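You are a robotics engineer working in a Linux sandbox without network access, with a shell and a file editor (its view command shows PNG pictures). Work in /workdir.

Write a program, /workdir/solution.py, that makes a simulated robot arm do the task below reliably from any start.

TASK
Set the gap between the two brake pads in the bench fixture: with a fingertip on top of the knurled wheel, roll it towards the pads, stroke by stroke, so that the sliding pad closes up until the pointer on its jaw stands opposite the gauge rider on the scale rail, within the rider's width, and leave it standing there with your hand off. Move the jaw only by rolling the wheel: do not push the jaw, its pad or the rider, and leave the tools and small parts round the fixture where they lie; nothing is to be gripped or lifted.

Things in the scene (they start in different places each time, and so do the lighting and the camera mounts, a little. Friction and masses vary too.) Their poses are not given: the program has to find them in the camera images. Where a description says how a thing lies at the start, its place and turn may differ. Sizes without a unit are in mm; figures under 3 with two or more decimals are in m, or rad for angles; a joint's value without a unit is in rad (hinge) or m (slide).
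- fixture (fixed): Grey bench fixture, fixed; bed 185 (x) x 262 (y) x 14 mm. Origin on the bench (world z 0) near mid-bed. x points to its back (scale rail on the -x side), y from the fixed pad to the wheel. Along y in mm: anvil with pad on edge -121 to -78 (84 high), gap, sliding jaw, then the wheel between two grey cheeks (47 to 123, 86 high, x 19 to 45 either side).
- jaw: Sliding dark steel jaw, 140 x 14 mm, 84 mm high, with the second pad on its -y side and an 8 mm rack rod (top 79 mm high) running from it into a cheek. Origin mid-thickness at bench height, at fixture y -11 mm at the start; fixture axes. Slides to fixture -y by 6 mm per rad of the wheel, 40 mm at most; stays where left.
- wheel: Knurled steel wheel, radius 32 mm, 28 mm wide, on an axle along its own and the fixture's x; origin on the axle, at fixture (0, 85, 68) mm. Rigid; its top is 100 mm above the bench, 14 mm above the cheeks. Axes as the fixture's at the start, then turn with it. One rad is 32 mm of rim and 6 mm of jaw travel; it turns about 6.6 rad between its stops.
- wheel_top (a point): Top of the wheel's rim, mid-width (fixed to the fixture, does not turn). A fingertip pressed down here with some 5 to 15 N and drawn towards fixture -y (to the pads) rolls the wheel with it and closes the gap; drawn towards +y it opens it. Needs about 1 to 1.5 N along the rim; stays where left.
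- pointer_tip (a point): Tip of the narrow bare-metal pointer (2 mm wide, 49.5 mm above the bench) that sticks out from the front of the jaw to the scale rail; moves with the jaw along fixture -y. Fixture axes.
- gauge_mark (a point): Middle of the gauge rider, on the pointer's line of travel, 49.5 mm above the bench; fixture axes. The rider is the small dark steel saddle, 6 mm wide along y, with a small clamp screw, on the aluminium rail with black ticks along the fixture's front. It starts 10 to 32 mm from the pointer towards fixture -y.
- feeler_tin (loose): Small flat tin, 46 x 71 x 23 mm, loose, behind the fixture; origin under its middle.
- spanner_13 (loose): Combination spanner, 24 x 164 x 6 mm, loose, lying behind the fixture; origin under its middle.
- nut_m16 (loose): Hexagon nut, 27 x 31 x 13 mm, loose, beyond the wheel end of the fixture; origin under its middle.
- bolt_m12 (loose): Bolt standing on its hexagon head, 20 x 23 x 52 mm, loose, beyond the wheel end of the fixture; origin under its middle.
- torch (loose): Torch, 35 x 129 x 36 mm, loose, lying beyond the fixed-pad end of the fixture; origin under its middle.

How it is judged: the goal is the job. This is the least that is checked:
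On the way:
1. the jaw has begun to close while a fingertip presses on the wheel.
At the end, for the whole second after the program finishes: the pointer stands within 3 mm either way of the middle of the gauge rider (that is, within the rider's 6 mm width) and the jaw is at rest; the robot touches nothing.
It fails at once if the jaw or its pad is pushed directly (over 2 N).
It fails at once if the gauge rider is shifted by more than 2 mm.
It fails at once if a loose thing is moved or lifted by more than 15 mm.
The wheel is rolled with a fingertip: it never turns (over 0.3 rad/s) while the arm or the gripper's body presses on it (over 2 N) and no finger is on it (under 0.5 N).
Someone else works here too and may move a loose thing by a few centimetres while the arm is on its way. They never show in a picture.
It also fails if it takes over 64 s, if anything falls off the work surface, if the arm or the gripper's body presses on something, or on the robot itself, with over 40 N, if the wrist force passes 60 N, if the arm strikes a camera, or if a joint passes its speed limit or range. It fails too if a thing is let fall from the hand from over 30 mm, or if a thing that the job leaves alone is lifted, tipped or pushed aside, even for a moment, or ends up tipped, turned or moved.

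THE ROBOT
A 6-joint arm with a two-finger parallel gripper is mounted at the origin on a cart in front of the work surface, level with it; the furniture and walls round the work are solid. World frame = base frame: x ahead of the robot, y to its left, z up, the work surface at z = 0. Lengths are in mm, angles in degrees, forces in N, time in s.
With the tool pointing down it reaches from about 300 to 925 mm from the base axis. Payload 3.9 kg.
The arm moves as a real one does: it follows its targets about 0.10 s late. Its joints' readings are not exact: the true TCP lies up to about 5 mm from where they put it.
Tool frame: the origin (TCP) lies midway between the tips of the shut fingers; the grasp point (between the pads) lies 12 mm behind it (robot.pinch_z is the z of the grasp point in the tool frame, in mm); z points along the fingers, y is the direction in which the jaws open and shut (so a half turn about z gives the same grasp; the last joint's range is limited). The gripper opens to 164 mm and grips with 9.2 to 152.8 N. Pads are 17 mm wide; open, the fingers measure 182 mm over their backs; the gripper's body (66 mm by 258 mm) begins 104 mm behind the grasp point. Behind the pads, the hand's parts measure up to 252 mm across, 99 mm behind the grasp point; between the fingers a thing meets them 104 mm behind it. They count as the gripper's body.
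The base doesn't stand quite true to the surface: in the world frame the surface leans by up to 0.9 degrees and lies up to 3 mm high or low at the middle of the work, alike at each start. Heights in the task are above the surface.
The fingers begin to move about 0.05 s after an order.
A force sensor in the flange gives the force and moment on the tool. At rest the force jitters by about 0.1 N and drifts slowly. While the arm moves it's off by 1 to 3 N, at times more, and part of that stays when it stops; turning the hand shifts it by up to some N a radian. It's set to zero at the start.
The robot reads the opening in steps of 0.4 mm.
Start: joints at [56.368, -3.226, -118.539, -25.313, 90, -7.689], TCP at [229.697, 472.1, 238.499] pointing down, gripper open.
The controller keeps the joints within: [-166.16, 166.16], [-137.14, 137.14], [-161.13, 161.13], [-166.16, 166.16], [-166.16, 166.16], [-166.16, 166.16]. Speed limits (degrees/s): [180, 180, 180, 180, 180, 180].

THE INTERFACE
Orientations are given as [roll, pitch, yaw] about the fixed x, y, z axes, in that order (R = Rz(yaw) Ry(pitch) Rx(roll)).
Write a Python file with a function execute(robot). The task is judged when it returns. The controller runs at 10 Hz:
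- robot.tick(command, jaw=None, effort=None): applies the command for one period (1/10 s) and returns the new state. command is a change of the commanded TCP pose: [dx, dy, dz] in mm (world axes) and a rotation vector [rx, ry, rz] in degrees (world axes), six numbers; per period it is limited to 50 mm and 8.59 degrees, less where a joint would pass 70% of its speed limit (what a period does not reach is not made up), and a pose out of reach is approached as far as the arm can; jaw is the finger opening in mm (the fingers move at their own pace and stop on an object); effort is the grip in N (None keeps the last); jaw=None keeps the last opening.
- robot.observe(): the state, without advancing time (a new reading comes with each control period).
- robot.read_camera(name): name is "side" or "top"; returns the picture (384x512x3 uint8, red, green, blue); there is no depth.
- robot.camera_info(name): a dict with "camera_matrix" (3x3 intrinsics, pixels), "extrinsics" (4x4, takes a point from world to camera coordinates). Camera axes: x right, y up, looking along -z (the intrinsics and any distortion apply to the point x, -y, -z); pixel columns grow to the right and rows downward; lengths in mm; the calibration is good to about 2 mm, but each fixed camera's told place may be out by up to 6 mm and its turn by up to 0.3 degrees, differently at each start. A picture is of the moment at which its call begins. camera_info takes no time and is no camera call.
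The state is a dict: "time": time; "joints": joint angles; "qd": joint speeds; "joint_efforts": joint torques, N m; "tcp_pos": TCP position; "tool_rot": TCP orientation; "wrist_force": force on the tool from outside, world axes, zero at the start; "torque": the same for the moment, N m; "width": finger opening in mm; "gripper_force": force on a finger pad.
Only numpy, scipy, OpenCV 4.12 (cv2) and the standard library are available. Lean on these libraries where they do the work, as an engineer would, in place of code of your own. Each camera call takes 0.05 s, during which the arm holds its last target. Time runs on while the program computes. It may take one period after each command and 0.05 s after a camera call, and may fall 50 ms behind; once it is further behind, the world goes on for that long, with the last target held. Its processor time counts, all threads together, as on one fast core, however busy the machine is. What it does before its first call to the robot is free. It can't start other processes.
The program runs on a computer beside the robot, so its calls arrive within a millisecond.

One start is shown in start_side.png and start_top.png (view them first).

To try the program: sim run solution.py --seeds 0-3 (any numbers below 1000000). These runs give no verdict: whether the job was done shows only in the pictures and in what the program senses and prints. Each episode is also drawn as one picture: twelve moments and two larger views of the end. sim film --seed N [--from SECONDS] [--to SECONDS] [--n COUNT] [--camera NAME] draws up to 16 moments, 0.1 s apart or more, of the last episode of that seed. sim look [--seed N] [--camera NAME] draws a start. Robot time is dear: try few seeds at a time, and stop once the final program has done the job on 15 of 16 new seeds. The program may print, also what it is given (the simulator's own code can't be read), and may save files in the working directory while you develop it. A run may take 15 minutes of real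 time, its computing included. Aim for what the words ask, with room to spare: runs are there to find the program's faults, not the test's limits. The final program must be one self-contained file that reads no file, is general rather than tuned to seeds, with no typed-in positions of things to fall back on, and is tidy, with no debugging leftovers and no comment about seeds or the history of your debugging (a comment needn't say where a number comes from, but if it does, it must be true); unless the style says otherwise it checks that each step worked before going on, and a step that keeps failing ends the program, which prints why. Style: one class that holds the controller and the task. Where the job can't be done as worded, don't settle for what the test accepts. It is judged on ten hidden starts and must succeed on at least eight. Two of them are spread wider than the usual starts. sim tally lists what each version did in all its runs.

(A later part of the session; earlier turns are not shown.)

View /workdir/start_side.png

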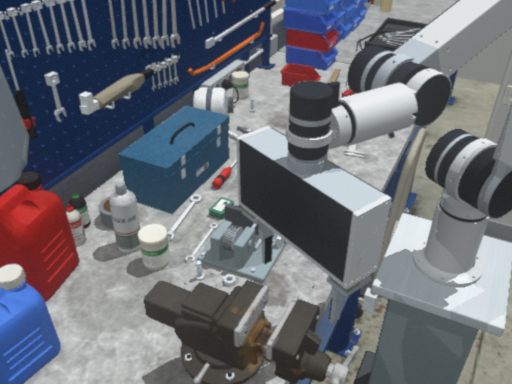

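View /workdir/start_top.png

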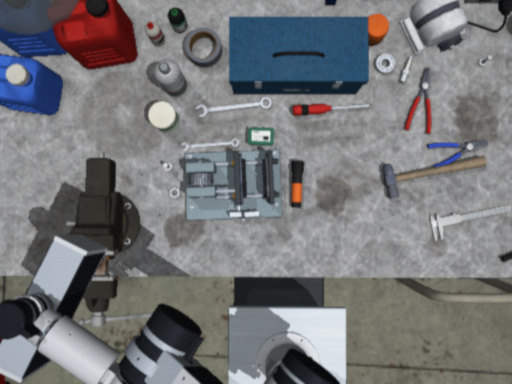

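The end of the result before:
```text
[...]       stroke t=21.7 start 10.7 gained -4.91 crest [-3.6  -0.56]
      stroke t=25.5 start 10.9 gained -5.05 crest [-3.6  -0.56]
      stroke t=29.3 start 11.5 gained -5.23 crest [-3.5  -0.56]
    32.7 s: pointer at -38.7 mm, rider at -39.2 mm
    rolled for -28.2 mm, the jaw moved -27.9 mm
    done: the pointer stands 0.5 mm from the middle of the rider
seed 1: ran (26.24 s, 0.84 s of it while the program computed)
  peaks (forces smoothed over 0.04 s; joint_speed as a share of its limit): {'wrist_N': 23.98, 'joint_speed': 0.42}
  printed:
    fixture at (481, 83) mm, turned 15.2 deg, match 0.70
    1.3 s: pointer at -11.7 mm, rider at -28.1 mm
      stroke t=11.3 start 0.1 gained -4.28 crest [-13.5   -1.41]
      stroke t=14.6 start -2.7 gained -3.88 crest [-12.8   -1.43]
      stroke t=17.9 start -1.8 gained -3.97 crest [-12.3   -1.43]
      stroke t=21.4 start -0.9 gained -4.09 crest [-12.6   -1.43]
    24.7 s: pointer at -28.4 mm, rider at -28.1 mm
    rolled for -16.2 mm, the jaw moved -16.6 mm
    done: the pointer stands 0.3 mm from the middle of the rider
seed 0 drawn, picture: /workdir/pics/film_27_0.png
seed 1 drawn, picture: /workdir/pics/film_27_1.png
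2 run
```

```bash
cd /workdir; cat > pl.py <<'E'
import numpy as np,cv2,glob,sys
fs=sorted(glob.glob('data/r*.npz'))[-int(sys.argv[1]):]
out=[]
for f in fs:
    L=np.load(f)['log'];im=np.full((260,1900,3),255,np.uint8)
    for v in (0,5,15): cv2.line(im,(0,170-v*6),(1900,170-v*6),(200,200,200))
    for k,c,s in ((9,(0,0,0),6),(8,(0,0,255),6),(7,(0,160,0),6),(5,(255,0,0),3),(6,(255,0,255),12)):
        cv2.polylines(im,[np.c_[(L[:,0]-3)*55,170-np.clip(L[:,k]*s,-200,300)].astype(np.int32)],0,c,1,cv2.LINE_AA)
    out.append(im)
cv2.imwrite('a.png',np.vstack(out))
E
python3 pl.py 2
```

View /workdir/a.png

View /workdir/pics/film_27_1.png

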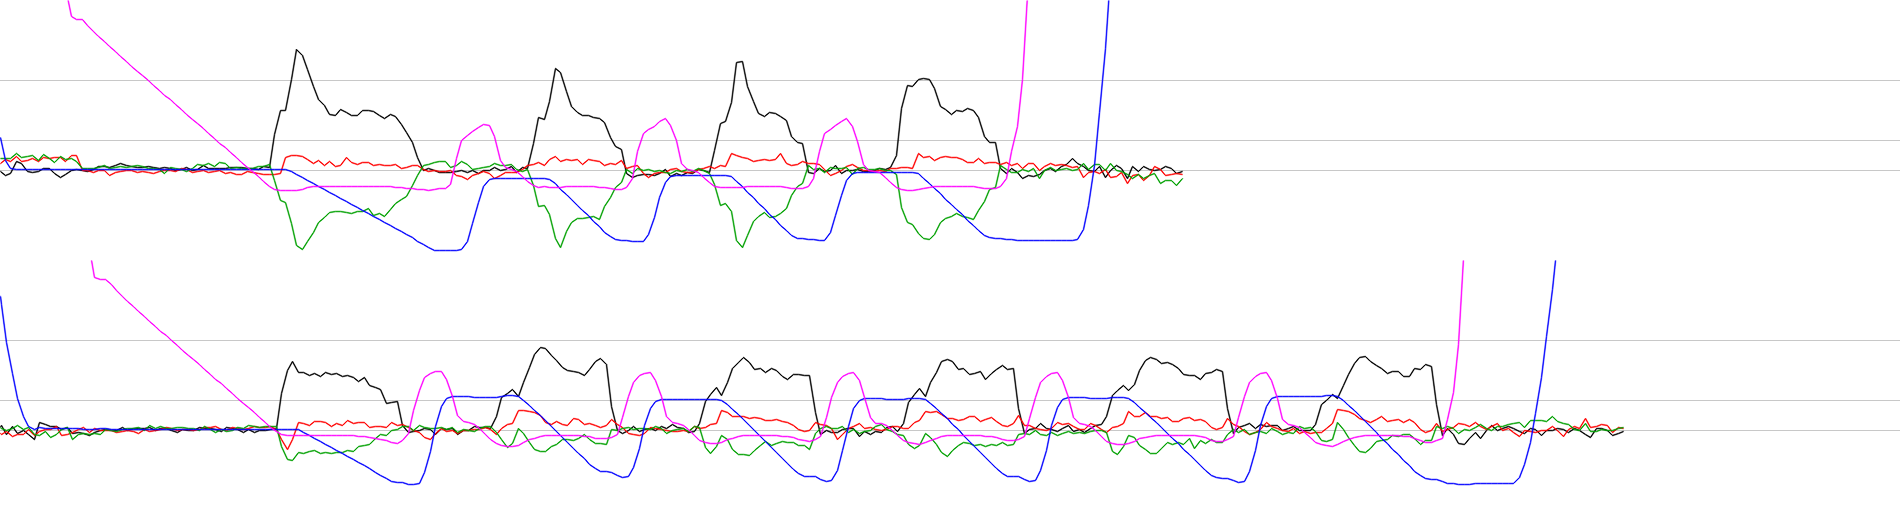

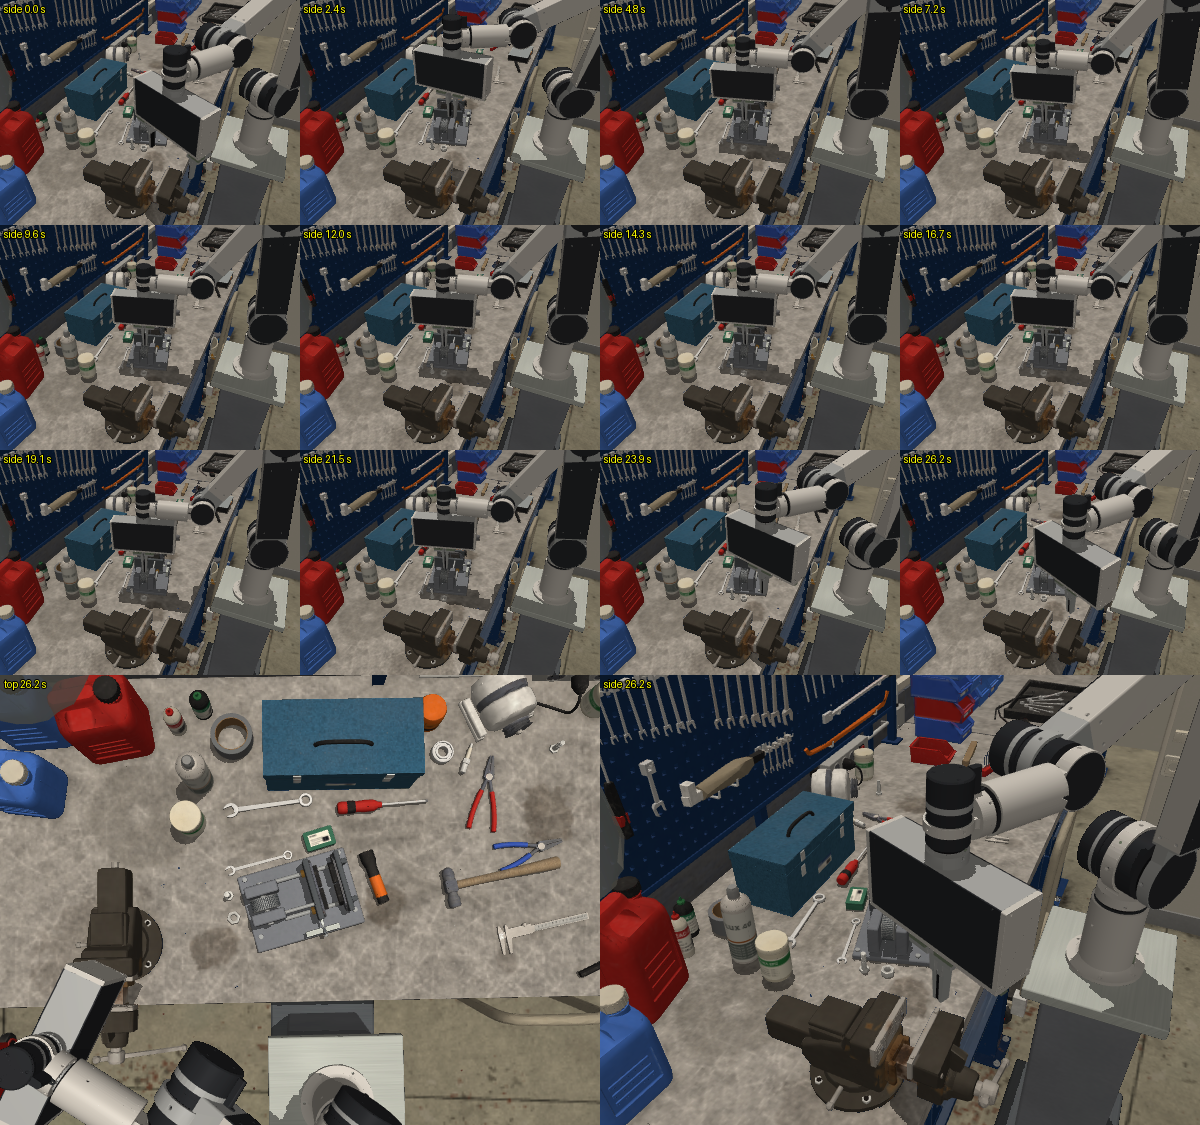

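```bash
cd /workdir; python3 - <<'E'
import numpy as np,glob
np.set_printoptions(suppress=True,linewidth=200,precision=2)
fs=sorted(glob.glob('data/r*.npz'))
L=np.load(fs[0])['log'];print(L[(L[:,0]>7.6)&(L[:,0]<14.6)])
L=np.load(fs[1])['log'];print(L[(L[:,0]>11.5)&(L[:,0]<14.2)])
E
```

```text
[[  7.69  -0.     0.    -1.2    0.13   0.14  -0.55   0.53  -0.54   0.07]
 [  7.79  -0.     0.    -1.6    0.13   0.14  -0.95   0.65  -0.7    0.63]
 [  7.89  -0.     0.    -2.     0.13   0.14  -1.35   0.86  -0.81   0.4 ]
 [  7.99  -0.     0.    -2.4    0.24   0.13  -1.62  -1.82  -0.75   5.97]
 [  8.09  -0.     0.    -2.15   0.31   0.12  -1.71  -5.06  -0.65   9.84]
 [  8.19  -0.    -1.    -2.15   0.33   0.05  -1.71  -5.5    2.11   9.91]
 [  8.29  -0.    -2.    -2.14   0.37  -0.56  -1.72  -8.87   2.39  15.05]
 [  8.39  -0.    -3.    -2.03   0.43  -1.48  -1.69 -12.63   2.46  20.02]
 [  8.49  -0.    -4.    -1.82   0.43  -2.48  -1.59 -13.22   2.2   19.02]
 [  8.59  -0.    -5.    -1.63   0.38  -3.52  -1.48 -11.98   1.68  16.71]
 [  8.69  -0.    -6.    -1.48   0.32  -4.56  -1.41 -10.49   1.09  13.94]
 [  8.79  -0.    -7.    -1.39   0.28  -5.6   -1.37  -8.68   1.53  11.83]
 [  8.89  -0.    -8.    -1.35   0.25  -6.62  -1.36  -7.98   0.71  10.67]
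 [  8.99  -0.    -9.    -1.32   0.23  -7.63  -1.35  -7.12   1.34   9.17]
 [  9.09  -0.   -10.    -1.33   0.22  -8.63  -1.35  -6.93   0.58   9.07]
 [  9.19  -0.   -11.    -1.34   0.22  -9.63  -1.36  -6.98   0.7   10.07]
 [  9.29  -0.   -12.    -1.33   0.21 -10.63  -1.37  -7.15   2.06   9.6 ]
 [  9.39  -0.   -13.    -1.32   0.2  -11.63  -1.37  -7.27   1.19   9.16]
 [  9.49  -0.   -14.    -1.33   0.19 -12.63  -1.38  -6.86   0.99   9.16]
 [  9.59  -0.   -15.    -1.34   0.19 -13.63  -1.38  -6.97   1.26   9.9 ]
 [  9.69  -0.   -16.    -1.33   0.18 -14.63  -1.39  -6.39   1.17   9.92]
 [  9.79  -0.   -17.    -1.32   0.17 -15.62  -1.39  -7.58   0.82   9.79]
 [  9.89  -0.   -18.    -1.32   0.17 -16.62  -1.4   -7.22   0.89   9.05]
 [  9.99  -0.   -19.    -1.32   0.16 -17.62  -1.4   -7.76   0.83   8.59]
 [ 10.09  -0.   -20.    -1.34   0.16 -18.63  -1.41  -6.54   0.82   9.26]
 [ 10.19  -0.   -21.    -1.35   0.16 -19.63  -1.43  -5.63   0.9    8.93]
 [ 10.29  -0.   -22.    -1.36   0.15 -20.65  -1.46  -4.99   0.26   7.62]
 [ 10.39  -0.   -23.    -1.4    0.13 -21.65  -1.51  -4.41   0.4    6.19]
 [ 10.49  -0.   -24.    -1.46   0.09 -22.66  -1.56  -2.56   0.79   4.66]
 [ 10.59  -0.   -25.    -1.56   0.06 -23.67  -1.62  -0.99   0.81   2.04]
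 [ 10.69  -0.   -26.    -1.71   0.03 -24.72  -1.66   0.74   0.09  -0.02]
 [ 10.79  -0.   -27.    -1.9   -0.02 -25.96  -1.7    0.87  -0.3    0.31]
 [ 10.89  -0.   -27.    -2.08   0.1  -26.77  -1.63   1.17  -0.02  -0.06]
 [ 10.99  -0.   -27.    -2.27   0.2  -26.91  -1.56   1.37  -0.21  -0.35]
 [ 11.09  -0.   -27.    -1.02   0.22 -26.92  -1.53   1.34  -0.26  -0.37]
 [ 11.19  -0.   -27.     1.48  -0.77 -26.8   -1.17   0.49  -0.03  -0.46]
 [ 11.29  -0.   -27.     2.73  -0.63 -26.81   0.97   0.8   -0.92  -0.26]
 [ 11.39  -0.   -24.68   2.81  -0.21 -26.66   2.49   1.4   -1.04  -0.06]
 [ 11.49  -0.   -18.62   3.02  -0.08 -23.92   2.9    0.89  -1.65  -0.48]
 [ 11.59  -0.   -11.13   3.29  -0.01 -17.91   3.18   0.03  -0.95  -0.03]
 [ 11.69  -0.    -5.07   3.51   0.05 -10.81   3.51   0.21  -0.58  -0.66]
 [ 11.79  -0.    -2.75   3.59   0.1   -5.36   3.81   0.47  -0.25  -0.09]
 [ 11.89  -0.    -2.75   1.55   0.14  -3.02   3.72   0.59  -0.51  -0.1 ]
 [ 11.99  -0.    -2.75  -0.49   1.16  -2.76   2.76   1.14  -1.35   0.49]
 [ 12.09  -0.    -2.75  -0.49   0.75  -2.73   0.81   0.78  -0.86  -0.06]
 [ 12.19  -0.    -2.75  -0.49   0.49  -2.71   0.23   0.75  -0.47   0.14]
 [ 12.29  -0.    -2.75  -0.49   0.37  -2.7    0.08   0.87  -0.48   0.58]
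 [ 12.39  -0.    -2.75  -0.89   0.3   -2.7   -0.11   0.04  -0.43  -0.45]
 [ 12.49  -0.    -2.75  -1.29   0.22  -2.69  -0.54  -0.32   0.12   0.36]
 [ 12.59  -0.    -2.75  -1.69   0.17  -2.69  -0.99   0.05   0.78   0.23]
 [ 12.69  -0.    -2.75  -2.09   0.23  -2.69  -1.33  -2.66   0.91   4.38]
 [ 12.79  -0.    -2.75  -1.86   0.3   -2.7   -1.42  -6.06   1.18   8.74]
 [ 12.89   0.    -3.65  -1.82   0.3   -2.7   -1.42  -5.98   0.78   8.49]
 [ 12.99   0.    -5.44  -1.82   0.32  -3.06  -1.44  -7.37   1.68  11.46]
 [ 13.09   0.    -7.23  -1.78   0.37  -4.58  -1.46 -11.41   2.24  16.99]
 [ 13.19   0.    -9.02  -1.63   0.35  -6.34  -1.42 -12.97   1.4   16.21]
 [ 13.29   0.   -10.81  -1.49   0.3   -8.13  -1.4  -10.31   1.74  13.01]
 [ 13.39   0.   -12.6   -1.42   0.26  -9.92  -1.38  -8.79   1.59  10.54]
 [ 13.49   0.   -14.4   -1.4    0.24 -11.72  -1.38  -8.13   1.7    9.61]
 [ 13.59   0.   -16.19  -1.4    0.23 -13.51  -1.38  -8.02   0.85   9.07]
 [ 13.69   0.   -17.98  -1.41   0.22 -15.3   -1.39  -7.96   1.7    9.13]
 [ 13.79   0.   -19.77  -1.42   0.21 -17.09  -1.41  -7.72   1.66   8.78]
 [ 13.89   0.   -21.56  -1.43   0.2  -18.88  -1.42  -8.19   1.43   8.61]
 [ 13.99   0.   -23.35  -1.48   0.19 -20.69  -1.47  -6.12   0.8    7.9 ]
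 [ 14.09   0.   -24.25  -1.56   0.15 -22.27  -1.55  -4.66   1.12   5.47]
 [ 14.19   0.   -24.25  -1.64   0.11 -23.08  -1.6   -2.86   0.96   3.96]
 [ 14.29   0.   -24.25  -1.75   0.09 -23.37  -1.62  -2.05   1.62   3.39]
 [ 14.39   0.   -24.25  -0.5    0.1  -23.59  -1.44   0.08   0.27  -0.61]
 [ 14.49   0.   -24.25   2.    -0.83 -23.68  -0.75  -0.59   0.61  -1.2 ]
 [ 14.59   0.   -24.25   3.25  -0.65 -23.82   1.51   0.32   0.71  -0.86]]
[[ 11.53  -0.    10.76   0.14   0.27  11.     0.63  -0.01  -0.15  -0.09]
 [ 11.62  -0.    10.76  -0.26   0.21  10.96   0.49  -0.23   0.12   0.5 ]
 [ 11.72  -0.    10.76  -0.66   0.14  10.93   0.09   0.32   0.15   0.35]
 [ 11.82  -0.    10.76  -1.06   0.09  10.9   -0.36   0.62   0.37   0.4 ]
 [ 11.93  -0.    10.76  -1.46   0.07  10.89  -0.79   0.52   0.17   0.26]
 [ 12.03  -0.    10.76  -1.86   0.15  10.94  -1.09  -0.41  -0.71   2.22]
 [ 12.12  -0.    10.76  -2.26   0.2   11.25  -1.27  -1.55   0.22   5.5 ]
 [ 12.22  -0.    10.76  -1.79   0.21  11.46  -1.34  -2.86   0.89   6.06]
 [ 12.32   0.     9.87  -1.74   0.18  11.44  -1.36  -2.26   1.16   6.77]
 [ 12.43   0.     8.09  -1.62   0.09  11.06  -1.25   0.27   3.17   5.52]
 [ 12.53   0.     6.31  -1.63   0.13   9.72  -1.03  -0.58   3.21   7.97]
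 [ 12.62   0.     4.52  -1.66   0.17   8.21  -0.83  -2.     3.01  10.34]
 [ 12.72   0.     2.74  -1.64   0.2    6.63  -0.67  -3.32   2.96  12.66]
 [ 12.82   0.     0.96  -1.58   0.22   4.9   -0.56  -3.59   2.48  13.73]
 [ 12.93  -0.    -0.82  -1.49   0.21   3.1   -0.49  -3.62   1.31  13.51]
 [ 13.03  -0.    -2.6   -1.41   0.2    1.24  -0.47  -2.69   0.93  12.38]
 [ 13.12  -0.    -4.38  -1.35   0.2   -0.61  -0.47  -2.34   1.4   11.62]
 [ 13.22  -0.    -6.16  -1.31   0.2   -2.44  -0.47  -1.64   0.91  10.45]
 [ 13.32  -0.    -7.94  -1.29   0.19  -4.26  -0.48  -1.65   0.73   9.87]
 [ 13.43  -0.    -9.72  -1.29   0.2   -6.07  -0.49  -1.72   1.87   9.68]
 [ 13.53  -0.   -11.51  -1.28   0.21  -7.87  -0.5   -1.34   1.79   9.66]
 [ 13.62  -0.   -13.29  -1.35   0.22  -9.65  -0.51  -0.72   0.94   9.09]
 [ 13.72  -0.   -15.07  -1.53   0.24 -11.42  -0.57  -1.66   1.14  10.16]
 [ 13.82   0.   -15.96  -1.64   0.26 -12.96  -0.67  -2.17   0.75  11.36]
 [ 13.93   0.   -15.96  -1.61   0.27 -13.78  -0.74  -2.29   0.36  11.98]
 [ 14.03   0.   -15.96  -1.56   0.26 -13.94  -0.74  -2.38   0.75  10.97]
 [ 14.12   0.   -15.96  -0.31   0.18 -14.03  -0.6    0.06   1.81   3.89]]
```

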